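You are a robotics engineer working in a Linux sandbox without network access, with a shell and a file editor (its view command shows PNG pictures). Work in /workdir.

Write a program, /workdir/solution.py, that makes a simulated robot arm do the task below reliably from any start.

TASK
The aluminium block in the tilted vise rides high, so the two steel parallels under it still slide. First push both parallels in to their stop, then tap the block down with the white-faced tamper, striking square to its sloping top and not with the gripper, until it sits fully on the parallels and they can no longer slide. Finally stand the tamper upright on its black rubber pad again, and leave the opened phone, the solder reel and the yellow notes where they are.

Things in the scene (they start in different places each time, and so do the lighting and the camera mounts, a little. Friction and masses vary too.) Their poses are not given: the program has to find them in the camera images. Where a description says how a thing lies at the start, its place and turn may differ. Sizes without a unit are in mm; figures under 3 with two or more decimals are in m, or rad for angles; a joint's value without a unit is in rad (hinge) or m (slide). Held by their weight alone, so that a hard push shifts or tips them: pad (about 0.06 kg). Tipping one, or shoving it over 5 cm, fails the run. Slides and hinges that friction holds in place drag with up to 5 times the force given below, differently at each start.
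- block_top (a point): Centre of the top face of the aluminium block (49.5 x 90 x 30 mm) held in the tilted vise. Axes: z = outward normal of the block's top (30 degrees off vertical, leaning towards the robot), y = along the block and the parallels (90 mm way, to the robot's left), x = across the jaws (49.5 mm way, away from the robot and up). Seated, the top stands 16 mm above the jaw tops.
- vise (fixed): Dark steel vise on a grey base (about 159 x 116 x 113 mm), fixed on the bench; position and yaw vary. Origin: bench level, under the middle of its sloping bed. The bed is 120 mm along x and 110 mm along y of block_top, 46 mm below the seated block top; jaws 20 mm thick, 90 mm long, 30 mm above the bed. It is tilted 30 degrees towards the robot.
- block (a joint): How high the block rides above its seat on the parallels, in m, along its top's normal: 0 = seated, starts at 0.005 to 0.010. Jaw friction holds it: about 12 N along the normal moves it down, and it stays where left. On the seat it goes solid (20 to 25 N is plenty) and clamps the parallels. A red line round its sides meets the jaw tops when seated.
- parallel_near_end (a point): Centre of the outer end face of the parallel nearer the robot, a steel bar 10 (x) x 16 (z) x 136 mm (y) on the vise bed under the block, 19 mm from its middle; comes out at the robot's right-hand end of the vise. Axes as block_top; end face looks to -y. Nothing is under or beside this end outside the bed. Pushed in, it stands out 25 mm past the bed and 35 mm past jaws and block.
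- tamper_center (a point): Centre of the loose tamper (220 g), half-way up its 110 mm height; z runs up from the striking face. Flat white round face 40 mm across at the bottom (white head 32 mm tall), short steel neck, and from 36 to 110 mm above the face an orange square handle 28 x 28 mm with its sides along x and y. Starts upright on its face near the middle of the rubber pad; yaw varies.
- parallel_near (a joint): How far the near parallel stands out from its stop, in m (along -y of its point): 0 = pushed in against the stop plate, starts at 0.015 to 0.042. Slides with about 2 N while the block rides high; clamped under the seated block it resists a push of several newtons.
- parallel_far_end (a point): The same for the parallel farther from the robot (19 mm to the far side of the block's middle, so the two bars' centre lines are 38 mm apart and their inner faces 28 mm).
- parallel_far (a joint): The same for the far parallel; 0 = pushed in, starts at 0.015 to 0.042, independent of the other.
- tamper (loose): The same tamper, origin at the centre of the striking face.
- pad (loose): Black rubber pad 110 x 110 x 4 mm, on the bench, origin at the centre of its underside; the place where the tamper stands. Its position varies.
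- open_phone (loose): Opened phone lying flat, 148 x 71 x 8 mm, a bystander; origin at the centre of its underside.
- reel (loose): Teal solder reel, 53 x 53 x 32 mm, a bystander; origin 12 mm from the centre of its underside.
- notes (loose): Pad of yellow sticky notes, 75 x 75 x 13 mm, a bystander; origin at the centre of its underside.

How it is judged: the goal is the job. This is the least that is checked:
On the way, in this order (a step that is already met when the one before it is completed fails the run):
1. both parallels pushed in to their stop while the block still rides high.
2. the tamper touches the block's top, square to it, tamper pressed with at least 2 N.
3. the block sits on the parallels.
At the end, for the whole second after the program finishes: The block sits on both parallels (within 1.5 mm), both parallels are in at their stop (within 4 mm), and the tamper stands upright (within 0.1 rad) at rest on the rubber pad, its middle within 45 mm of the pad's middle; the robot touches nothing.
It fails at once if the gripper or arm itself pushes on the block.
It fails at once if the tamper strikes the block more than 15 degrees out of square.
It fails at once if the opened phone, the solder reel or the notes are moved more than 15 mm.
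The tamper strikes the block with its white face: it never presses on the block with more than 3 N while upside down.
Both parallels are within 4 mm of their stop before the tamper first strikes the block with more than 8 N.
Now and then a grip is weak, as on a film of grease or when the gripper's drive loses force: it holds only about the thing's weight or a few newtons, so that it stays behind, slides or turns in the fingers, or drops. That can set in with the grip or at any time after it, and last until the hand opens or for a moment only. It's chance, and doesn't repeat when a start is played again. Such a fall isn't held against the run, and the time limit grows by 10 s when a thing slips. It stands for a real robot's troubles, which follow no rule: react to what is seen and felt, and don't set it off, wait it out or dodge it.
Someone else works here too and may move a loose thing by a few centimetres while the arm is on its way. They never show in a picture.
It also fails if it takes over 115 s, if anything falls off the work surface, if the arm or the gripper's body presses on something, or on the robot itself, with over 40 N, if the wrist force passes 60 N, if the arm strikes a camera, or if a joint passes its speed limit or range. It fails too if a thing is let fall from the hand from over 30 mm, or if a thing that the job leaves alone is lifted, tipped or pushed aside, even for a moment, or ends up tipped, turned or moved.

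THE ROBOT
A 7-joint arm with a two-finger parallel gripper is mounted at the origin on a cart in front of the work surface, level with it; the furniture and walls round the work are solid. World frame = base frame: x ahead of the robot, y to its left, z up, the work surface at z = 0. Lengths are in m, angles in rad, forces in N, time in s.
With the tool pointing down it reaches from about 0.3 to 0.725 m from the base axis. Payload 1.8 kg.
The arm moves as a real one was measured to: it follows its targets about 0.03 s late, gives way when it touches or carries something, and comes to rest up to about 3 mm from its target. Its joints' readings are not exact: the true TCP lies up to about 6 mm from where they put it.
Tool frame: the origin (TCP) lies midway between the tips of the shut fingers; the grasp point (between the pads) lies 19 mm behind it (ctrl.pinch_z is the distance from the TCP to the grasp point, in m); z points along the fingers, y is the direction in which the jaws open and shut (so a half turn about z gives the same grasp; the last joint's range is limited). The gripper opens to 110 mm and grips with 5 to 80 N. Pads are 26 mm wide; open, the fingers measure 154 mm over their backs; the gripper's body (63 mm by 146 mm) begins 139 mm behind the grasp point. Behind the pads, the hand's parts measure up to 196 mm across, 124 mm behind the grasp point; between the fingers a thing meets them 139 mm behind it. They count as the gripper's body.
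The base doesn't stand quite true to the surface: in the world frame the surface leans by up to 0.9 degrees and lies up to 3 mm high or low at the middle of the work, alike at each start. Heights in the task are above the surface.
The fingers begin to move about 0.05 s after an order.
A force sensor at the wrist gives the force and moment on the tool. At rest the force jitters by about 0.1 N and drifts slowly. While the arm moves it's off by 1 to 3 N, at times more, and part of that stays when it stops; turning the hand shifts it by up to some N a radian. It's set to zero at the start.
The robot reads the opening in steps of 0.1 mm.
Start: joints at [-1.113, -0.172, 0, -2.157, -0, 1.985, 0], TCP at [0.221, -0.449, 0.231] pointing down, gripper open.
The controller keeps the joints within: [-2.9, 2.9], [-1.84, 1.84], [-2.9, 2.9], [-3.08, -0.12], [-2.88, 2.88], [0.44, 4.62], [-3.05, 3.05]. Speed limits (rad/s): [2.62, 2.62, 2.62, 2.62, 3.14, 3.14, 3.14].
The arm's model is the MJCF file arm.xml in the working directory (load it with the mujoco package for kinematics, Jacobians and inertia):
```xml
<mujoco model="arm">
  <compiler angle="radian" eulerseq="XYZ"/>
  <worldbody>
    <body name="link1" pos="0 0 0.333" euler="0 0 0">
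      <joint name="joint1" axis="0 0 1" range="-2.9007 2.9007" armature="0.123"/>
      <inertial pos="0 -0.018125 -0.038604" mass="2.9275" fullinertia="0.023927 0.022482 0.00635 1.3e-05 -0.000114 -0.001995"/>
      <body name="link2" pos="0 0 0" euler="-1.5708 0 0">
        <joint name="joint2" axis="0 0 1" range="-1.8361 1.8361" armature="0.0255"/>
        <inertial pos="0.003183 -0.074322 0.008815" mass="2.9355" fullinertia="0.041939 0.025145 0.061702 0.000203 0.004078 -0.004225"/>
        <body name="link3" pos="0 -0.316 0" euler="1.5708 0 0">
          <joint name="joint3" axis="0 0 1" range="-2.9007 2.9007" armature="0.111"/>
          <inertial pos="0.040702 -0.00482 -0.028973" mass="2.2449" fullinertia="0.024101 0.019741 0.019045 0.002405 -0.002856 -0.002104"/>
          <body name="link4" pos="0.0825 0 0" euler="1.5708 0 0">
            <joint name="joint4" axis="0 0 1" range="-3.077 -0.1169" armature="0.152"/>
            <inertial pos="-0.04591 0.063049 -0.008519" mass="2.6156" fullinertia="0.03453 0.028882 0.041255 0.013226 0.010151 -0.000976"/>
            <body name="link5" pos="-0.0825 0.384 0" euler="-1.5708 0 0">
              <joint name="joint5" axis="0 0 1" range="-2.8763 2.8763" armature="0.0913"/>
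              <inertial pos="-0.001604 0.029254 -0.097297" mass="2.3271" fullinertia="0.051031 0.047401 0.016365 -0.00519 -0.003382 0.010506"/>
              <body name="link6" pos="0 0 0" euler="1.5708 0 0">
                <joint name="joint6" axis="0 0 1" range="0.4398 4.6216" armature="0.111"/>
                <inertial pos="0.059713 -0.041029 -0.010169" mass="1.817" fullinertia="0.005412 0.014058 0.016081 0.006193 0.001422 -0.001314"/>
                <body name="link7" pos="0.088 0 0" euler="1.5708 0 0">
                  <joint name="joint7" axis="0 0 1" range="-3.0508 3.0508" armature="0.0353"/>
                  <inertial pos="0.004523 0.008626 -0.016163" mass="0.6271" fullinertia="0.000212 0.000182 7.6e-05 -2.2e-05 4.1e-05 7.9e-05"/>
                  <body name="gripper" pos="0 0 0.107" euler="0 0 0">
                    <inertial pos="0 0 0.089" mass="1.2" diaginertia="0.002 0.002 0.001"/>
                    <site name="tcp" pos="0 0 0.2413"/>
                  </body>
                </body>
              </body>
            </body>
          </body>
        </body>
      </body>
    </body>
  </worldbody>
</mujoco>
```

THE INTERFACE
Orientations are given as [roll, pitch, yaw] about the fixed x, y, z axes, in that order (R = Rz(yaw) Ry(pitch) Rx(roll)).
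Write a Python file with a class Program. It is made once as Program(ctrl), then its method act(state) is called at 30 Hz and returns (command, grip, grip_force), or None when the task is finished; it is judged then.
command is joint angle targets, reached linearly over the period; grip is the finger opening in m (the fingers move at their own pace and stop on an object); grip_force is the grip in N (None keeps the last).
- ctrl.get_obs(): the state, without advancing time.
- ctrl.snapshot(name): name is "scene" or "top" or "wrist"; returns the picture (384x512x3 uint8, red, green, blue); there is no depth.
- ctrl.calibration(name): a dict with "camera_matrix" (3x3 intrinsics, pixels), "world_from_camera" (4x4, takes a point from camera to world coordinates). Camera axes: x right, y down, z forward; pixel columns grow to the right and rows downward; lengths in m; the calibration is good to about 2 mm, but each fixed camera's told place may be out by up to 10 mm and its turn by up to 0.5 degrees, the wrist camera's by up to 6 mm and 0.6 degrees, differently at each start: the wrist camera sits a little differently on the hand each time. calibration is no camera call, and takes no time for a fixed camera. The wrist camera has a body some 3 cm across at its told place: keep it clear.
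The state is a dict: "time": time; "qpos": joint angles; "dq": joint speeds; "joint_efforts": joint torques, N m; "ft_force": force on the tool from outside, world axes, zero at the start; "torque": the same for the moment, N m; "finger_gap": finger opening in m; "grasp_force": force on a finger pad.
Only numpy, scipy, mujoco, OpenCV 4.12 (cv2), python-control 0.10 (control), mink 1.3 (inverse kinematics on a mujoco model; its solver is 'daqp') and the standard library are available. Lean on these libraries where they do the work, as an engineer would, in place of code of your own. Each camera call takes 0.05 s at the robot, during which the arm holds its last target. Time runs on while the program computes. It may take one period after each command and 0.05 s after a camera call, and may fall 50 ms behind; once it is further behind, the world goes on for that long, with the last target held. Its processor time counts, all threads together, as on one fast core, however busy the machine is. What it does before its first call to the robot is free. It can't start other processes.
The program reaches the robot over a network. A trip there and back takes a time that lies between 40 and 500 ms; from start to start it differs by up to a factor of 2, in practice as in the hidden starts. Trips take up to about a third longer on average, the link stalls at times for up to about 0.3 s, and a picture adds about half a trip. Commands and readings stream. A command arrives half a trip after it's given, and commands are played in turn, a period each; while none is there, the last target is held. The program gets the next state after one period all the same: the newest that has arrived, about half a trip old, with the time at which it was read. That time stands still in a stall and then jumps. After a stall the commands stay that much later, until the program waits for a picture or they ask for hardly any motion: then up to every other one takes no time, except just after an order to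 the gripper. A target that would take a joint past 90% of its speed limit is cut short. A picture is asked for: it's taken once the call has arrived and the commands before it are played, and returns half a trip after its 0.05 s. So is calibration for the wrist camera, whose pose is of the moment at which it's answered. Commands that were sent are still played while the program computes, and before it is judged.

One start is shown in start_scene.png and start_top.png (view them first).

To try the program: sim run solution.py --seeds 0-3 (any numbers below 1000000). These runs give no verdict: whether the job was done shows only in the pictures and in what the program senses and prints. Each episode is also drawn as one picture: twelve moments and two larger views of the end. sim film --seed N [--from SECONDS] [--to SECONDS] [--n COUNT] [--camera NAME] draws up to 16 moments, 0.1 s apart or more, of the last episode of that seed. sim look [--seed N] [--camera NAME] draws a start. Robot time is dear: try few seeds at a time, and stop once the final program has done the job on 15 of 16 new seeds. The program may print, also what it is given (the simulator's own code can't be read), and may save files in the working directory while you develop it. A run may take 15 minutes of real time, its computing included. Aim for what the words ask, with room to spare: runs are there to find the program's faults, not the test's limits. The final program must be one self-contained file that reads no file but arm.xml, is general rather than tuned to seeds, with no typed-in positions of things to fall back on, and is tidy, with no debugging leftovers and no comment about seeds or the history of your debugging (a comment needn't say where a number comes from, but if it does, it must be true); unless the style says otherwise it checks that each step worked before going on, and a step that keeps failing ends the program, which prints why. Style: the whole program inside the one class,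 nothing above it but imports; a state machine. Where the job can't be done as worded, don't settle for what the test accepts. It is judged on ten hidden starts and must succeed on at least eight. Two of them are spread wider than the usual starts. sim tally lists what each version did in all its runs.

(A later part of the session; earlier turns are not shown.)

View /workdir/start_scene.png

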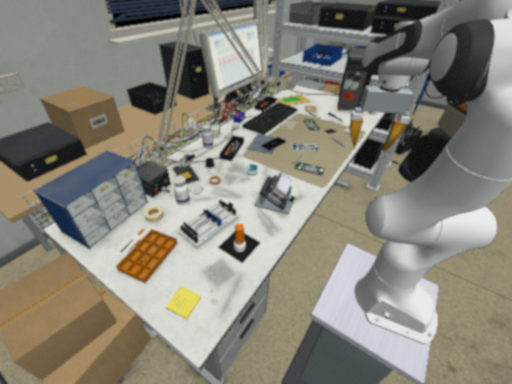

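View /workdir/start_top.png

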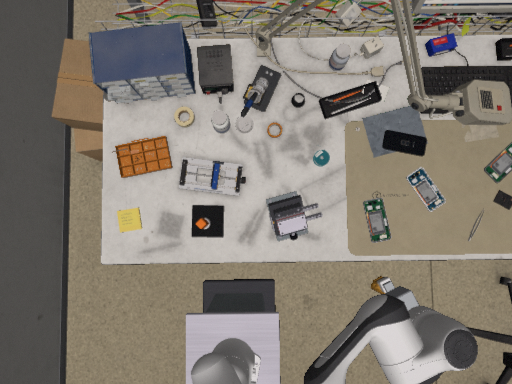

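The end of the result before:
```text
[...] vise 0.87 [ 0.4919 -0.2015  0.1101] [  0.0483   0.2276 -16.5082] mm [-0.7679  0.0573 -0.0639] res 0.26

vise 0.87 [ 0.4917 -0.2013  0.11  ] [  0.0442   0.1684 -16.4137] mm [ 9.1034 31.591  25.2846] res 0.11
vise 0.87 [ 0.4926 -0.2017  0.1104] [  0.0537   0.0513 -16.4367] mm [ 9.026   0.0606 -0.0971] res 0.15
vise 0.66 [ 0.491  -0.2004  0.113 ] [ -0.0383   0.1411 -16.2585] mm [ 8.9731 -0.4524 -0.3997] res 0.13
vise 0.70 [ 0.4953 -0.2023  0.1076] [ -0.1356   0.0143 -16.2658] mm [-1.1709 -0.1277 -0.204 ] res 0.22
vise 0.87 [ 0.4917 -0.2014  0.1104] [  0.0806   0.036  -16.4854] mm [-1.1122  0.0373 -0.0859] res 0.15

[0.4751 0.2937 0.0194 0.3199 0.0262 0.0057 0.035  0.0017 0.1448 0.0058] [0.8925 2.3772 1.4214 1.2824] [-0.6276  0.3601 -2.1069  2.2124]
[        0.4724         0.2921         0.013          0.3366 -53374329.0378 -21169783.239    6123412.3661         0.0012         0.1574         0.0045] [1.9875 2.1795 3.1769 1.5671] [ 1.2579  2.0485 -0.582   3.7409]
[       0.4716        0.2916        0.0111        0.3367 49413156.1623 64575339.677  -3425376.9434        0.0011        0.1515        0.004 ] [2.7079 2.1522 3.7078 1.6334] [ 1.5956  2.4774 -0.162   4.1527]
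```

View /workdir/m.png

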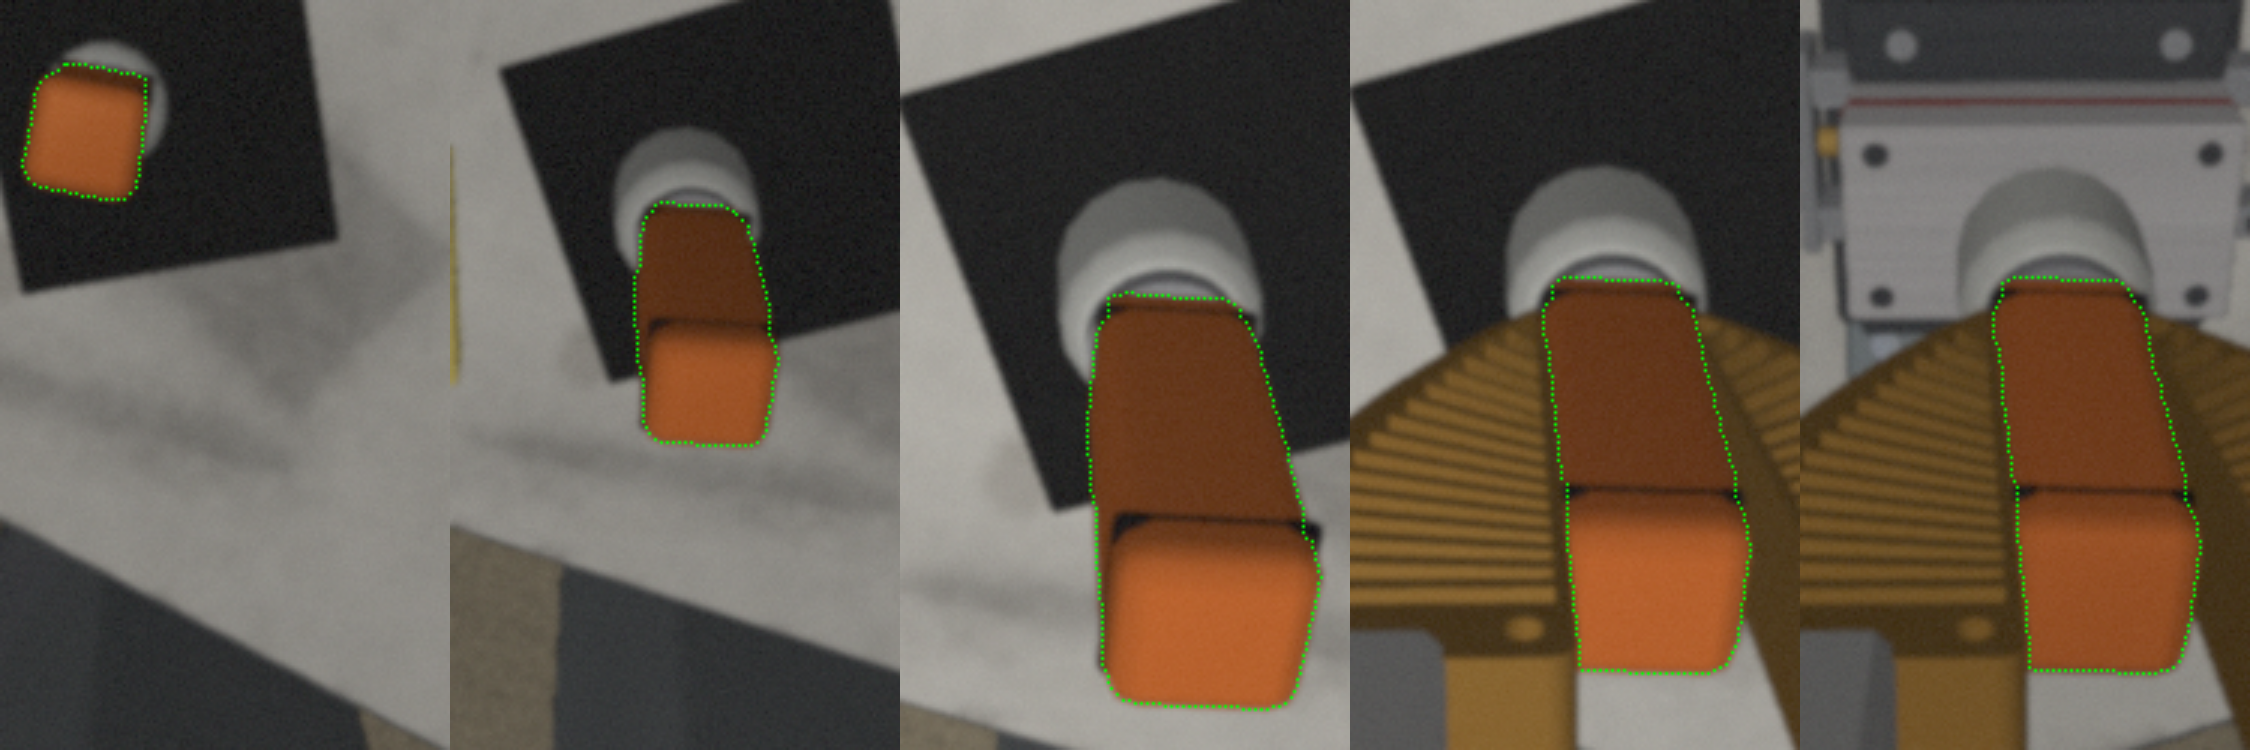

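```bash
cd /workdir; cat > edit1.py <<'E'
s=open('work.py').read()
def between(a,b,new):
    global s
    i=s.index(a);j=s.index(b,i) if b else len(s);s=s[:i]+new+s[j:]
between("    # The vise frame is","    def __init__",'''    # The vise frame is block_top with the block seated. Holes and screws are its landmarks.
    VISE_TILT = np.radians(30)
    VISE_HEIGHT = 0.105
    BLOCK_HOLES = np.array([[x, y, -0.0009] for x in (-0.018, 0.018) for y in (-0.037, 0.037)])
    JAW_SCREWS = np.array([[0.035, y, -0.016] for y in (-0.032, 0.032)])
    BAR_X = (-0.019, 0.019)
    BAR_TOP = -0.030
    BAR_END = -0.080
    BAR_HOLES_Y = (-0.072, -0.060)
    BAR_TOLERANCE = 0.0012
    SEAT_TOLERANCE = 0.0007

    # The tamper frame has its origin in the striking face and z up the handle.
    PAD_TOP = 0.004
    HANDLE_MIDDLE = np.array((0, 0, 0.073))
    HANDLE_SIZE = np.array((0.028, 0.028, 0.074))
    OUTLINE_TOLERANCE = 0.002
    GRIP_HEIGHT = 0.062
    # The hand leans on the handle by half the vise's tilt, so the elbow need not fold up fully.
    GRIP_LEAN = VISE_TILT / 2
    CARRY_HEIGHT = 0.14

    TAP_FORCE = 28.0
    MAX_TAP_FORCE = 52.0
    ARM_STIFFNESS = 4500.0  # on the high side, so that taps grow cautiously

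''')
s=s.replace('''        self.failure = None
        self.seated = False
''','''        self.failure = None
        self.wrist_matrix = self.mount = self.first_top = None
        self.vise = self.rise = self.standouts = self.pad = self.tamper = None
        self.bench = 0.0  # height of the bench top
        self.held = None  # the tamper's pose in the tool frame while it is in the hand
        self.seated = False
''')
between("    def survey","    # ---------------------------------------------------------------- geometry",'''    def survey(self):
        """Calibrate the wrist camera, and find the vise and the pad from above."""
        told = self.ctrl.calibration("wrist")
        self.wrist_matrix = told["camera_matrix"]
        self.mount = np.linalg.inv(self.tool_pose(self.obs["qpos"])) @ told["world_from_camera"]
        self.calibrate_mount((yield from self.look("wrist", settle=0)))
        top = self.first_top = yield from self.look("top", settle=0)
        vise_score, vise = self.search_bench(top, self.vise_sketch(), self.VISE_HEIGHT, range(-42, 43, 7), 0.1)
        pad_score, self.pad = self.search_bench(top, self.pad_sketch(), self.PAD_TOP, range(0, 90, 15), 0.085)
        self.log(vise_score, vise[:3, 3], pad_score, self.pad[:3, 3])  #DBG
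        if min(vise_score, pad_score) < 0.55:
            return self.retry(self.survey, 2, "the top camera does not show the vise and the pad")
        self.vise = vise @ self.pose(pitch=-self.VISE_TILT)
        self.tamper = self.pad
        return self.inspect_parallels

    def inspect_parallels(self):
        """Measure the vise from close by and decide whether the parallels need a push."""
        middle = self.apply(self.vise, (0, -0.03, 0))
        yield from self.move(self.viewpoint(middle, self.yaw_of(self.vise), 125, 0.3))
        if not self.measure_vise((yield from self.look())):
            return self.retry(self.inspect_parallels, 4, "the wrist camera cannot make out the vise")
        self.bench = self.vise[2, 3] - self.VISE_HEIGHT
        if max(self.standouts) < self.BAR_TOLERANCE:
            return self.find_tamper
        return self.retry(self.push_parallels, 3, "the parallels do not go in to their stop")

    def push_parallels(self):
        """Push each parallel that stands out with the back of the shut fingers; the arm yields at the stop."""
        self.grip = 0.0
        inward = self.vise[:3, 1]
        for x, standout in zip(self.BAR_X, self.standouts):
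            if standout < self.BAR_TOLERANCE:
                continue
            end = self.apply(self.vise, (x, self.BAR_END, self.BAR_TOP))
            at_stop = self.pose(end - (0, 0, 0.018) - 0.009 * inward, yaw=self.yaw_of(self.vise)) @ self.DOWN
            start = self.shift(at_stop, -(standout + 0.012) * inward)
            yield from self.move(self.shift(start, (0, 0, 0.05)))
            yield from self.move(start)
            yield from self.feel(self.shift(at_stop, 0.018 * inward), 0.028, 20.0)
            yield from self.hold(0.2)
            yield from self.move(self.shift(at_stop, -0.008 * inward))
            yield from self.move(self.shift(at_stop, -0.015 * inward + (0, 0, 0.06)))
        self.grip = self.OPEN
        yield from self.hold(0)
        return self.inspect_parallels

    def find_tamper(self):
        """Look down on where the tamper was last known to be, and see how it stands."""
        spot = np.r_[self.apply(self.tamper, self.HANDLE_MIDDLE)[:2], 0.06]
        bearing = np.arctan2(spot[1], spot[0])
        yield from self.move(self.viewpoint(spot, bearing, 165, 0.35))
        view = yield from self.look()
        self.measure_pad(view)
        standing_error, standing = self.fit_standing(view, bearing)
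        lying_error, lying = self.fit_lying(view)
        self.log("find", standing_error, standing[:3, 3], self.yaw_of(standing), lying_error, lying[:3, 3])  #DBG
        if min(standing_error, lying_error) > self.OUTLINE_TOLERANCE:
            return self.retry(self.search_tamper, 3, "the tamper cannot be found")
        if lying_error < standing_error:
            self.tamper = lying
            return self.retry(self.pick_up_fallen, 3, "the fallen tamper cannot be stood up")
        self.tamper = standing
        if self.seated and np.linalg.norm(standing[:2, 3] - self.pad[:2, 3]) < 0.03:
            print("Done: the parallels are in, the block is seated and the tamper stands on its pad.")
            return None
        return self.retry(self.grasp, 6, "the tamper cannot be held")

    def search_tamper(self):
        """Draw the arm back and look from above for the tamper's handle."""
        tip = self.tool_pose(self.q)[:3, 3]
        bearing = np.arctan2(tip[1], tip[0])
        aside = bearing - np.copysign(0.9, bearing + 0.2)
        yield from self.move(self.pose(yaw=aside) @ self.pose((0.42, 0, 0.23)) @ self.DOWN)
        top = yield from self.look("top", settle=0)
        clutter = cv2.dilate(self.orange(self.first_top.image), np.ones((7, 7)))
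        cv2.circle(clutter, self.project(top, self.pad[:3, 3]).astype(int), 28, 0, cv2.FILLED)
        _, _, stats, centres = cv2.connectedComponentsWithStats(self.orange(top.image) & ~clutter)
        for blob in np.argsort(-stats[1:, cv2.CC_STAT_AREA]) + 1:
            spot = self.back_project(top, centres[blob], 0.03)
            if stats[blob, cv2.CC_STAT_AREA] > 30 and spot[0] > 0.3 and np.linalg.norm(spot) < 0.8:
                self.tamper = self.pose(spot)
                break
        return self.find_tamper

    def grasp(self):
        """Take the standing tamper, looking again on the way in case it has been moved."""
        hand = self.pose((0, 0, self.GRIP_HEIGHT), pitch=self.GRIP_LEAN) @ self.DOWN
        hand = hand @ self.pose((0, 0, self.ctrl.pinch_z))
        for stand_off, allowance in ((0.09, 0.012), (0.0, 0.006)):
            yield from self.move(self.tamper @ hand @ self.pose((0, 0, -stand_off)))
            view = yield from self.look()
            error, tamper = self.fit_standing(view, self.yaw_of(self.tamper))
            moved = np.linalg.norm(tamper[:3, 3] - self.tamper[:3, 3])
            self.log("grasp", error, tamper[:3, 3], self.yaw_of(tamper))  #DBG
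            if error < self.OUTLINE_TOLERANCE:
                self.tamper = tamper
            if error > self.OUTLINE_TOLERANCE or moved > allowance:
                return self.withdraw
        if not (yield from self.close_on_tamper()):
            return self.withdraw
        yield from self.move(self.shift(self.tool_pose(self.q), (0, 0, 0.012)))
        slipped = self.has_slipped((yield from self.look()))
        if not self.holding():
            return self.withdraw
        if slipped:
            yield from self.set_down(self.tamper)
            return self.withdraw
        return self.lift

    def pick_up_fallen(self):
        """Take the lying tamper at a slant from which the hand can turn it upright."""
        choices = []
        for lean, turn in itertools.product(np.radians((45, 60, 75)), (0, np.pi)):
            hand = self.pose((0, 0, 0.06), pitch=lean) @ self.DOWN @ self.pose((0, 0, 0.009 * np.sin(lean) ** 3), yaw=turn)
            goal = self.tamper @ hand
            cost, q = self.route_cost([self.shift(goal, (0, 0, 0.1)), goal], self.q)
            if np.isfinite(cost):
                cost += self.easiest_stand(np.linalg.inv(hand), q)[0]
            choices.append((cost + lean, goal))
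        cost, goal = min(choices, key=lambda choice: choice[0])
        self.log("fallen", np.array([c[0] for c in choices]), self.tamper[:3, 2])  #DBG
        if not np.isfinite(cost):
            return self.give_up("the fallen tamper lies out of reach")
        self.grip = 0.07
        yield from self.move(self.shift(goal, (0, 0, 0.12)))
        yield from self.move(self.shift(goal, (0, 0, 0.03)))
        yield from self.feel(goal, 0.03, 12.0)
        return self.lift if (yield from self.close_on_tamper()) else self.withdraw

    def lift(self):
        """Raise the tamper above the things on the bench."""
        tool = self.tool_pose(self.q)
        yield from self.move(self.shift(tool, (0, 0, max(self.CARRY_HEIGHT - (tool @ self.held)[2, 3], 0.02))))
        lean = np.arctan2(-self.held[0, 2], -self.held[2, 2])
        if self.seated or abs(lean - self.GRIP_LEAN) > 0.2:
            return self.put_back
        return self.retry(self.tap, 4, "the tamper keeps slipping")

    def tap(self):
        """Strike along the block's normal, looking at the grip and the block between blows."""
        yield from self.move(self.striking_pose(0.045))
        clear = self.rise + 0.008
        aim, wanted, blow, blind = self.rise - 0.004, self.TAP_FORCE, 0.0, 0
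        yield from self.move(self.striking_pose(clear))
        for _ in range(16):
            view = yield from self.look()
            if self.has_slipped(view):
                return self.leave_block
            before = self.rise
            if not self.measure_vise(view):
                blind += 1
                if blind > 3:
                    return self.give_up("the wrist camera cannot make out the block")
                continue
            if blow > wanted - 5 and before - self.rise < 0.001:
                if self.rise < self.SEAT_TOLERANCE:
                    self.seated = True
                    return self.leave_block
                wanted = min(wanted + 12, self.MAX_TAP_FORCE)
            if blow:
                aim -= min((wanted - blow) / self.ARM_STIFFNESS, 0.006)
            if aim < -0.028:
                return self.leave_block
            blow = yield from self.strike(aim, clear)
            self.log("tap", aim, blow, wanted)  #DBG
        return self.give_up("the block does not go down on to the parallels")

    def leave_block(self):
        """Back the tamper off the block."""
        yield from self.move(self.shift(self.tool_pose(self.q), (0, 0, 0.04)))
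        return self.put_back

    def put_back(self):
        """Stand the tamper in the middle of the pad, wherever the pad lies now."""
        if self.holding():
            spot = self.pad[:3, 3]
            yield from self.move(self.viewpoint(spot, np.arctan2(spot[1], spot[0]), 100, 0.42))
            view = yield from self.look()
            self.has_slipped(view)
            self.measure_pad(view)
        if self.holding():
            cost, stand = self.easiest_stand(self.held, self.q)
            if not np.isfinite(cost):
                print("Giving up: the arm cannot stand the tamper on the pad.")
                return None
            yield from self.move(self.shift(stand, (0, 0, 0.07)) @ np.linalg.inv(self.held))
            yield from self.set_down(stand)
        return self.withdraw

    def withdraw(self):
        """Let go and back the hand away."""
        self.held, self.grip = None, self.OPEN
        yield from self.hold(0.4)
        tool = self.tool_pose(self.q)
        if tool[2, 3] < 0.13:
            back = tool @ self.pose((0, 0, -0.05))
            yield from self.move(self.shift(back, (0, 0, max(0.15 - back[2, 3], 0))))
        return None if self.failure else self.find_tamper

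    def retry(self, state, limit, reason):
        """Go to state, unless that has been done limit times for this reason already."""
        self.tries[reason] = self.tries.get(reason, 0) + 1
        return state if self.tries[reason] <= limit else self.give_up(reason)

    def give_up(self, reason):
        """End the program, after putting the tamper back if it is in the hand."""
        print(f"Giving up: {reason}.")
        self.failure = reason
        return self.leave_block if self.holding() else None

    # --------------------------------------------------------- tamper handling

    def holding(self):
        return self.held is not None and self.obs["finger_gap"] > 0.015

    def close_on_tamper(self):
        """Shut the fingers and report whether the handle is between them."""
        self.grip = 0.0
        yield from self.hold(0.5)
        view = yield from self.look()
        self.held = np.linalg.inv(view.tool) @ self.tamper
        lean = np.arctan2(-self.held[0, 2], -self.held[2, 2])
        self.held = self.pose(self.held[:3, 3] * (1, 0, 1), pitch=lean) @ self.DOWN
        self.has_slipped(view)
        return self.holding() and self.obs["finger_gap"] < 0.033

    def striking_pose(self, height):
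        """Tool pose with the tamper's face square to the block, at height above its seated top."""
        return self.anvil @ self.pose((0, 0, height)) @ np.linalg.inv(self.held)

    def strike(self, aim, clear):
        """One blow, aimed at a height that the arm's give turns into force; returns its peak."""
        normal, rest, peak = self.vise[:3, 2], self.obs["ft_force"], 0.1
        top = self.tool_pose(self.obs["qpos"])[:3, 3] @ normal
        deepest = 0.0
        for stage in (self.move(self.striking_pose(aim), 0.5), self.move(self.striking_pose(clear), 0.6), None):
            for _ in stage or self.hold(1.0):
                peak = max(peak, (self.obs["ft_force"] - rest) @ normal)
                depth = top - self.tool_pose(self.obs["qpos"])[:3, 3] @ normal
                deepest = max(deepest, depth)
                if stage is None and depth < deepest - 0.003:
                    break
                yield
        return peak

    def set_down(self, stand):
        """Lower the tamper, upright, until the surface is felt to take its weight."""
        for _ in range(3):
            if not self.holding():
                return
            yield from self.move(self.shift(stand, (0, 0, 0.01)) @ np.linalg.inv(self.held))
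            if not self.has_slipped((yield from self.look())):
                break
        if self.holding():
            felt = yield from self.feel(self.shift(stand, (0, 0, -0.018)) @ np.linalg.inv(self.held), 0.008, 2.0)
            self.log("felt", felt, (self.tool_pose(self.obs["qpos"]) @ self.held)[:3, 3], self.bench)  #DBG
            yield from self.move(self.shift(self.tool_pose(self.q), (0, 0, self.tool_pose(self.obs["qpos"])[2, 3] - self.tool_pose(self.q)[2, 3])), 0.2)

    def easiest_stand(self, held, q):
        """Cost and pose of the tamper on the pad, at the heading that the arm reaches most easily."""
        choices = []
        for yaw in np.radians(range(0, 360, 30)):
            stand = self.pose(self.pad[:3, 3], yaw=yaw)
            goal = stand @ np.linalg.inv(held)
            choices.append((self.route_cost([self.shift(goal, (0, 0, 0.07)), goal], q)[0], stand))
        return min(choices, key=lambda choice: choice[0])

''')
s=s.replace("        yield from self.hold(0)\n","")
s=s.replace("        yield from self.move(self.striking_pose(0.045))","        self.anvil = self.vise\n        yield from self.move(self.striking_pose(0.045))")
between("    def move(","    def hold(",'''    def route_cost(self, goals, q):
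        """How hard it is to pass through goals (infinite if out of reach), and the joints at the end."""
        cost = 0.0
        for goal in goals:
            path = self.plan(goal, q)
            q = path[-1]
            if np.abs(self.tool_pose(q) - goal).max() > 0.003 or np.abs(np.diff(path, axis=0)).max() > 0.6:
                return np.inf, q
            cost += self.sweep(path)
        fingers = self.apply(goals[-1], [(0, y, -z) for y in (-0.05, 0, 0.05) for z in np.linspace(0, 0.25, 6)])
        in_vise = self.apply(np.linalg.inv(self.pose(self.vise[:3, 3], yaw=self.yaw_of(self.vise))), fingers)
        overlap = np.min((0.1, 0.095, 0.11) - np.abs(in_vise - (0.015, -0.015, -0.06)), axis=1)
        return cost + 100 * np.maximum(overlap, 0).sum(), q

    @staticmethod
    def sweep(path):
        """The fastest joint's peak speed if the path were run evenly in one second."""
        return np.abs(np.diff(path, axis=0)).max() * (len(path) - 1)

    def follow(self, path, shares):
        """Command the path at the given shares of its length, keeping track of a carried tamper."""
        for self.q in CubicSpline(np.linspace(0, 1, len(path)), path)(shares):
            if self.holding():
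                self.tamper = self.tool_pose(self.obs["qpos"]) @ self.held
            yield

    def move(self, goal, duration=None):
        """Move the tool along a straight line with minimum jerk."""
        distance = np.linalg.norm(goal[:3, 3] - self.tool_pose(self.q)[:3, 3])
        path = self.plan(goal, self.q)
        duration = max(duration or 0.4 + 2.2 * np.sqrt(distance), self.sweep(path) / 0.8)
        t = np.linspace(0, 1, int(duration / self.PERIOD) + 2)[1:]
        yield from self.follow(path, t ** 3 * (10 - 15 * t + 6 * t ** 2))

    def feel(self, goal, speed, limit):
        """Move evenly towards goal; stop and return True if the opposing force passes limit."""
        offset = goal[:3, 3] - self.tool_pose(self.q)[:3, 3]
        distance, rest = np.linalg.norm(offset), self.obs["ft_force"]
        shares = np.linspace(0, 1, int(distance / speed / self.PERIOD) + 2)[1:]
        for _ in self.follow(self.plan(goal, self.q), shares):
            yield
            if (rest - self.obs["ft_force"]) @ offset / distance > limit:
                return True
        return False

''')
s=s.replace("settle=0.15","settle=0.3")
between("    def measure_vise","        \"\"\"Update the vise's",'    def measure_vise(self, view):\n')
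s=s.replace("        self.res = fit.fun  #DBG\n","")
between("    @staticmethod\n    def orange",None,'''    def measure_pad(self, view):
        """Update the pad's pose if the picture shows it."""
        centre = np.r_[self.pad[:2, 3], self.bench + self.PAD_TOP]
        pixel = self.project(view, centre)
        if 0 < pixel[0] < view.image.shape[1] and 0 < pixel[1] < view.image.shape[0]:
            score, pad = self.match(view, self.pad_sketch(), centre, 0.08, np.radians(range(0, 90, 6)), 0.085)
            self.log("pad", score, pad[:3, 3])  #DBG
            if score > 0.6:
                self.pad = pad

    @staticmethod
    def orange(image):
        """Mask of the handle's colour, which is redder than the fingers'."""
        smooth = cv2.GaussianBlur(image, (0, 0), 1.2)
        core = cv2.inRange(cv2.cvtColor(smooth, cv2.COLOR_RGB2HSV), (4, 105, 35), (14, 255, 255))
        core = cv2.dilate(cv2.erode(core, np.ones((3, 3))), np.ones((7, 7)))
        redness = smooth @ np.float32((1, -1.7, 0.7))
        return core * (redness > 0.4 * cv2.dilate(redness, np.ones((5, 5))))

    def fit_handle(self, view, pose_of, guesses_at):
        """Fit the handle's outline to each orange blob; returns the least RMS error and its tamper pose.

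        pose_of turns parameters into a pose; guesses_at gives first guesses for a blob's middle pixel.
        Outlines are compared by how far they extend in each of a ring of directions.
        """
        rounding = 0.005
        corners = self.CUBE * (self.HANDLE_SIZE - 2 * rounding) + self.HANDLE_MIDDLE
        angles = np.radians(range(0, 360, 10))
        directions = np.array([np.cos(angles), np.sin(angles)])

        def residuals(p, extents):
            points = self.apply(pose_of(p), corners)
            scale = view.matrix[0, 0] / np.abs((points - view.pose[:3, 3]) @ view.pose[:3, 2:3])
            return ((self.project(view, points) @ directions + rounding * scale).max(axis=0) - extents) / scale.mean()

        mask = cv2.morphologyEx(self.orange(view.image), cv2.MORPH_CLOSE, np.ones((9, 9)))
        fits = [(np.inf, np.eye(4))]
        for contour in cv2.findContours(mask, cv2.RETR_EXTERNAL, cv2.CHAIN_APPROX_SIMPLE)[0]:
            if cv2.contourArea(contour) > 900:
                extents = (contour[:, 0] @ directions).max(axis=0) + 0.5
                for guess in guesses_at(cv2.minAreaRect(contour)[0]):
                    fit = least_squares(residuals, guess, args=(extents,), method="lm", ftol=1e-4, max_nfev=80)
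                    fits.append((np.sqrt(np.mean(fit.fun ** 2)), pose_of(fit.x)))
        return min(fits, key=lambda fit: fit[0])

    def fit_standing(self, view, heading):
        """The tamper standing upright, with the yaw of the handle's side that is nearest to heading."""
        base = self.bench + self.PAD_TOP
        error, tamper = self.fit_handle(
            view, lambda p: self.pose((p[0], p[1], base), yaw=p[2]),
            lambda pixel: [(*self.back_project(view, pixel, 0.085)[:2], heading + turn) for turn in (-0.5, 0, 0.5)])
        turn = (self.yaw_of(tamper) - heading + np.pi / 4) % (np.pi / 2) - np.pi / 4
        return error, self.pose(tamper[:3, 3], yaw=heading + turn)

    def fit_lying(self, view):
        """The tamper lying on its side, with its x axis up."""
        error, tamper = self.fit_handle(
            view, lambda p: self.pose((p[0], p[1], self.bench + 0.016), pitch=-np.pi / 2, yaw=p[2]) @ self.pose(-self.HANDLE_MIDDLE),
            lambda pixel: [(*self.back_project(view, pixel, 0.02)[:2], yaw) for yaw in (0.1, 1.1, 2.1)])
        reversed_tamper = tamper @ self.pose(2 * self.HANDLE_MIDDLE, roll=np.pi)
        return error, max(tamper, reversed_tamper, key=lambda pose: self.head_evidence(view, pose))

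    def head_evidence(self, view, tamper):
        return 0.0

    def has_slipped(self, view):
        """Update the tamper's pose in the hand, and report whether it has slid, turned or gone."""
        if not self.holding():
            return True
        error, tamper = self.fit_handle(
            view, lambda p: view.tool @ self.held @ self.pose((p[0], p[3], p[1]), pitch=p[2]), lambda pixel: [np.zeros(4)])
        held = np.linalg.inv(view.tool) @ tamper
        change = np.linalg.inv(self.held) @ held
        self.log("held", error, change[:3, 3], change[0, 2], self.obs["finger_gap"], self.obs["grasp_force"], self.obs["ft_force"])  #DBG
        if error > self.OUTLINE_TOLERANCE:
            return True
        slipped = np.linalg.norm(change[:3, 3]) > 0.006 or abs(change[0, 2]) > 0.09
        if slipped:
            self.held = held
        return slipped or self.obs["grasp_force"] < self.grip_force / 2
''')
open('work.py','w').write(s)
E
python edit1.py; ./go.sh 1-3
```

```text
seed 1: ran (49.22 s, 0.21 s of it while the program computed)
  peaks (forces smoothed over 0.04 s; joint_speed as a share of its limit): {'wrist_N': 21.66, 'joint_speed': 0.33}
  printed:
    tag 17118760
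    0.5 mount [0.0028 0.0044 0.0003] 0.9783
    1.0 0.8635 [ 0.5165 -0.1574  0.105 ] 0.9555 [0.4678 0.2098 0.004 ]
    1.0 -> inspect_parallels
    3.5 vise 0.84 [ 0.524  -0.1733  0.1092] [-0.0059  0.252  15.5995] mm [ 7.685  41.0749 34.4369] res 0.14
    3.5 -> push_parallels
    16.3 -> inspect_parallels
    18.2 vise 0.84 [ 0.524  -0.1734  0.1091] [ 0.0655  0.274  15.5963] mm [ 7.7713  0.0401 -0.0399] res 0.15
    18.2 -> find_tamper
    20.8 pad 0.9341 [0.479  0.1972 0.0081]
    20.8 find 0.0003 [0.4893 0.1772 0.0081] 1.2042 0.0099 [0.516  0.2316 0.0201]
    20.8 -> grasp
    22.5 grasp 0.0004 [0.4896 0.177  0.0081] 1.1531
    24.3 grasp 0.0003 [0.4893 0.1775 0.0081] 1.1948
    25.6 held 0.0004 [0.0022 0.0008 0.0081] 0.0537 0.0258 79.84 [-0.0033  0.9814 -0.4256]
    27.1 held 0.0004 [-0.0007 -0.0006 -0.0014] -0.0005 0.0258 79.8402 [-0.045   0.8143 -2.1587]
    27.1 -> lift
    28.2 -> tap
    31.4 held 0.0003 [-0.0006 -0.0004 -0.0009] 0.0051 0.0258 79.8395 [-0.0973  0.5028 -1.7291]
    31.4 vise 0.66 [ 0.524  -0.1732  0.11  ] [-0.0663  0.3867 15.7062] mm [ 7.195  -0.2487 -0.3481] res 0.18
    32.7 tap 0.0038 11.9729 28.0
    33.4 held 0.0004 [-0.0005 -0.0007 -0.0029] -0.0149 0.0258 79.8649 [ 0.0478  0.4975 -1.8731]
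    33.4 vise 0.64 [ 0.524  -0.1732  0.1099] [ 0.0052  0.3364 15.7031] mm [-0.5129 -0.177  -0.2762] res 0.18
    34.7 tap 0.0002 17.9807 28.0
    35.5 held 0.0004 [-0.001  -0.0007 -0.0027] -0.0083 0.0258 79.9543 [ 0.0926  0.6069 -1.7417]
    35.5 vise 0.64 [ 0.524  -0.1732  0.1097] [-0.0222  0.4115 15.7104] mm [-0.5171 -0.1451 -0.1933] res 0.18
    36.8 tap -0.002 28.5955 28.0
    37.5 held 0.0004 [-0.0008 -0.0007  0.0008] 0.0223 0.0258 79.9712 [ 0.2101  0.5933 -1.7875]
    37.5 vise 0.64 [ 0.524  -0.1732  0.1099] [-0.0512  0.3862 15.719 ] mm [-0.6042 -0.2237 -0.2768] res 0.24
    37.5 -> leave_block
    38.4 -> put_back
    40.8 held 0.0005 [0.     0.     0.0045] 0.0316 0.0258 79.9714 [ 0.1604  0.5723 -1.7722]
    40.8 pad 0.9629 [0.4794 0.1962 0.0081]
    43.8 held 0.0004 [-0.0012 -0.0007  0.0006] 0.0224 0.0258 79.9709 [ 0.0162  0.7758 -1.9856]
    44.4 felt True [0.4778 0.1961 0.0166] 0.0041
    44.6 -> withdraw
    46.1 -> find_tamper
    47.7 pad 0.91 [0.4803 0.1966 0.0081]
    47.7 find 0.0006 [0.4774 0.1933 0.0081] 1.0572 0.0104 [0.5099 0.2478 0.0201]
    Done: the parallels are in, the block is seated and the tamper stands on its pad.
    47.7 -> None
seed 2: ran (57.19 s, 0.69 s of it while the program computed)
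  peaks (forces smoothed over 0.04 s; joint_speed as a share of its limit): {'wrist_N': 18.27, 'joint_speed': 0.37}
  printed:
    tag 17118814
    0.9 mount [ 0.0045 -0.0011 -0.0012] 0.9812
    1.5 0.8937 [ 0.4816 -0.2084  0.105 ] 0.8949 [0.5186 0.237  0.004 ]
    1.5 -> inspect_parallels
    4.0 vise 0.85 [ 0.4769 -0.2141  0.109 ] [ -0.3005   0.1103 -14.0873] mm [ 7.2762 24.0421 40.213 ] res 0.13
    4.0 -> push_parallels
    16.3 -> inspect_parallels
    18.5 vise 0.86 [ 0.477  -0.2143  0.1089] [ -0.3948   0.1631 -14.0387] mm [7.3613 0.31   0.1561] res 0.17
    18.5 -> find_tamper
    21.5 pad 0.8811 [0.514  0.2349 0.0079]
    21.5 find 0.0007 [0.519  0.2294 0.0079] 0.696 0.0096 [0.5668 0.2675 0.0199]
    21.5 -> grasp
    23.5 grasp 0.0003 [0.5186 0.2296 0.0079] 0.6321
    25.6 grasp 0.0004 [0.5177 0.2301 0.0079] 0.6758
    27.1 held 0.0005 [ 0.0016 -0.0005 -0.002 ] -0.0441 0.0258 79.7006 [-0.1326  0.2383 -0.3515]
    28.7 held 0.0005 [ 0.0017 -0.0005 -0.0026] -0.0512 0.0258 79.7001 [ 0.0001  0.1447 -2.4741]
    28.7 -> lift
    29.9 -> tap
    34.1 held 0.0005 [ 0.0021 -0.0005 -0.0022] -0.0533 0.0258 79.7017 [-0.115   0.0701 -2.2486]
    34.1 vise 0.66 [ 0.4772 -0.2134  0.1105] [ -0.3462   0.0865 -14.111 ] mm [ 6.9779  0.0243 -0.1897] res 0.17
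    35.6 tap 0.0034 9.1251 28.0
    36.5 held 0.0005 [ 0.0019 -0.0005 -0.0024] -0.0533 0.0258 79.7263 [ 0.0004  0.0746 -2.5486]
    36.5 vise 0.66 [ 0.4772 -0.2134  0.1104] [ -0.3815  -0.0516 -14.1071] mm [ 5.513  -0.0107 -0.1365] res 0.21
    37.9 tap -0.0008 10.5953 28.0
    38.8 held 0.0006 [ 0.0018 -0.0004 -0.0023] -0.0497 0.0258 79.7362 [-0.0201  0.0769 -2.3686]
    38.8 vise 0.66 [ 0.4772 -0.2134  0.1105] [ -0.3824   0.0128 -14.0921] mm [ 2.8543 -0.0366 -0.2133] res 0.17
    40.2 tap -0.0047 38.6643 28.0
    41.2 held 0.0005 [ 0.0019 -0.0005 -0.0026] -0.057 0.0258 79.8097 [-0.1308  0.1059 -2.3974]
    41.2 vise 0.65 [ 0.4772 -0.2135  0.1106] [ -0.3553   0.0338 -14.0896] mm [-0.5474 -0.0551 -0.2049] res 0.19
    42.5 tap -0.0023 36.3558 28.0
    43.4 held 0.0005 [ 0.0022 -0.0007 -0.0031] -0.0673 0.0258 79.849 [-0.0564  0.0783 -2.6139]
    43.4 vise 0.65 [ 0.4772 -0.2134  0.1106] [ -0.3755  -0.0156 -14.0723] mm [-0.5371 -0.0728 -0.2313] res 0.17
    43.4 -> leave_block
    44.4 -> put_back
    47.1 held 0.0006 [ 0.0023 -0.0005 -0.0023] -0.0618 0.0258 79.8488 [-0.1647  0.1779 -2.6099]
    47.1 pad 0.9742 [0.5145 0.2339 0.0079]
    50.3 held 0.0005 [ 0.0018 -0.0005 -0.0016] -0.0417 0.0258 79.8489 [-0.2558  0.3948 -2.5067]
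    52.0 felt True [0.5127 0.2339 0.0078] 0.0039
    52.2 -> withdraw
    53.7 -> find_tamper
    55.6 pad 0.8935 [0.514  0.2348 0.0079]
    55.6 find 0.0006 [0.5136 0.2337 0.0079] 1.0627 0.0104 [0.5525 0.2835 0.0199]
    Done: the parallels are in, the block is seated and the tamper stands on its pad.
    55.6 -> None
seed 3: ran (58.88 s, 0.88 s of it while the program computed)
  peaks (forces smoothed over 0.04 s; joint_speed as a share of its limit): {'wrist_N': 26.64, 'joint_speed': 0.36}
  printed:
    tag 17118760
    0.7 mount [0.0001 0.0003 0.0018] 0.9801
    1.3 0.8174 [ 0.5491 -0.15    0.105 ] 0.9365 [0.4784 0.1683 0.004 ]
    1.3 -> inspect_parallels
    4.0 vise 0.77 [ 0.5486 -0.1387  0.1097] [0.0636 0.27   2.8674] mm [ 7.2376 39.0566 30.64  ] res 0.22
    4.0 -> push_parallels
    16.4 -> inspect_parallels
    18.4 vise 0.79 [ 0.5487 -0.1385  0.1096] [0.0335 0.2201 2.8683] mm [ 7.3101  0.0446 -0.0408] res 0.27
    18.4 -> find_tamper
    21.1 pad 0.8966 [0.4833 0.1754 0.0086]
    21.1 find 0.0006 [0.5119 0.1922 0.0086] -0.1324 0.0119 [0.5234 0.2668 0.0206]
    21.1 -> grasp
    23.1 grasp 0.0004 [0.5109 0.1925 0.0086] -0.1558
    24.9 grasp 0.0004 [0.5107 0.1928 0.0086] -0.1204
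    26.3 held 0.0007 [ 0.0006 -0.0011 -0.0029] -0.0379 0.0258 79.8298 [ 0.1005  0.0984 -1.1449]
    27.9 held 0.0008 [ 0.0008 -0.0009 -0.0015] -0.0245 0.0258 79.8297 [-0.129  -0.1355 -2.9749]
    27.9 -> lift
    29.0 -> tap
    32.4 held 0.0007 [ 0.0008 -0.0011 -0.0029] -0.0407 0.0258 79.8306 [-0.15    0.0373 -2.745 ]
    32.4 vise 0.66 [ 0.5489 -0.138   0.1101] [-0.0314  0.2051  2.9511] mm [ 6.9294 -0.3036 -0.383 ] res 0.19
    33.9 tap 0.0033 10.9892 28.0
    34.7 held 0.0008 [ 0.0005 -0.001  -0.0023] -0.0291 0.0258 79.8532 [-0.0828  0.1156 -2.6781]
    34.7 vise 0.65 [ 0.5489 -0.138   0.1101] [-0.0147  0.1607  2.9521] mm [ 5.6889 -0.2762 -0.323 ] res 0.19
    36.1 tap -0.0005 9.776 28.0
    36.9 held 0.0008 [ 0.0007 -0.001  -0.0023] -0.0312 0.0258 79.8674 [-0.1133  0.0502 -2.5132]
    36.9 vise 0.65 [ 0.5489 -0.138   0.11  ] [0.0306 0.1114 2.9065] mm [ 3.2554 -0.1793 -0.2763] res 0.18
    38.2 tap -0.0045 11.2344 28.0
    39.1 held 0.0007 [ 0.0007 -0.001  -0.0026] -0.0361 0.0258 79.8663 [-0.0385  0.0145 -2.4725]
    39.1 vise 0.65 [ 0.5489 -0.1381  0.1099] [-0.0347  0.1508  2.9509] mm [ 0.6671 -0.251  -0.3197] res 0.19
    40.4 tap -0.0082 60.4307 28.0
    41.3 held 0.0007 [ 0.0011 -0.0011 -0.0023] -0.0431 0.0258 79.9581 [-0.0471 -0.0042 -2.5304]
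    41.3 vise 0.65 [ 0.5488 -0.138   0.1103] [0.0595 0.0752 2.9181] mm [-0.6516 -0.2538 -0.339 ] res 0.18
    42.5 tap -0.001 1.2303 28.0
    43.4 held 0.0007 [ 0.0012 -0.0011 -0.0028] -0.0502 0.0258 79.958 [-0.0995 -0.0584 -2.7402]
    43.4 vise 0.65 [ 0.5489 -0.1381  0.1101] [-0.0637  0.1212  2.9782] mm [-0.508  -0.3387 -0.3792] res 0.18
    44.7 tap -0.007 61.6852 28.0
    45.6 held 0.0007 [ 0.0014 -0.001  -0.0022] -0.0493 0.0258 79.97 [-0.0476 -0.0225 -2.6161]
    45.6 vise 0.65 [ 0.5489 -0.1381  0.11  ] [0.0213 0.1531 2.9196] mm [-0.4409 -0.2282 -0.3278] res 0.15
    45.6 -> leave_block
    46.5 -> put_back
    49.0 held 0.0008 [ 0.0018 -0.0011 -0.0021] -0.0567 0.0258 79.9695 [-0.1319  0.1355 -2.5041]
    49.0 pad 0.9662 [0.4837 0.1744 0.0086]
    52.1 held 0.0007 [ 0.001  -0.0009 -0.0021] -0.0436 0.0258 79.9695 [-0.2228 -0.0273 -2.69  ]
    53.7 felt True [0.482  0.1745 0.0083] 0.0046
    54.0 -> withdraw
    55.5 -> find_tamper
    57.3 pad 0.8869 [0.4834 0.1754 0.0086]
    57.3 find 0.0005 [0.4819 0.1739 0.0086] 1.0785 0.0106 [0.4025 0.1978 0.0206]
    Done: the parallels are in, the block is seated and the tamper stands on its pad.
    57.3 -> None
seed 1 drawn, picture: /workdir/pics/film_7_1.png
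seed 2 drawn, picture: /workdir/pics/film_7_2.png
seed 3 drawn, picture: /workdir/pics/film_7_3.png
3 run
mv: cannot stat 'd/r17118760.pkl': No such file or directory
```

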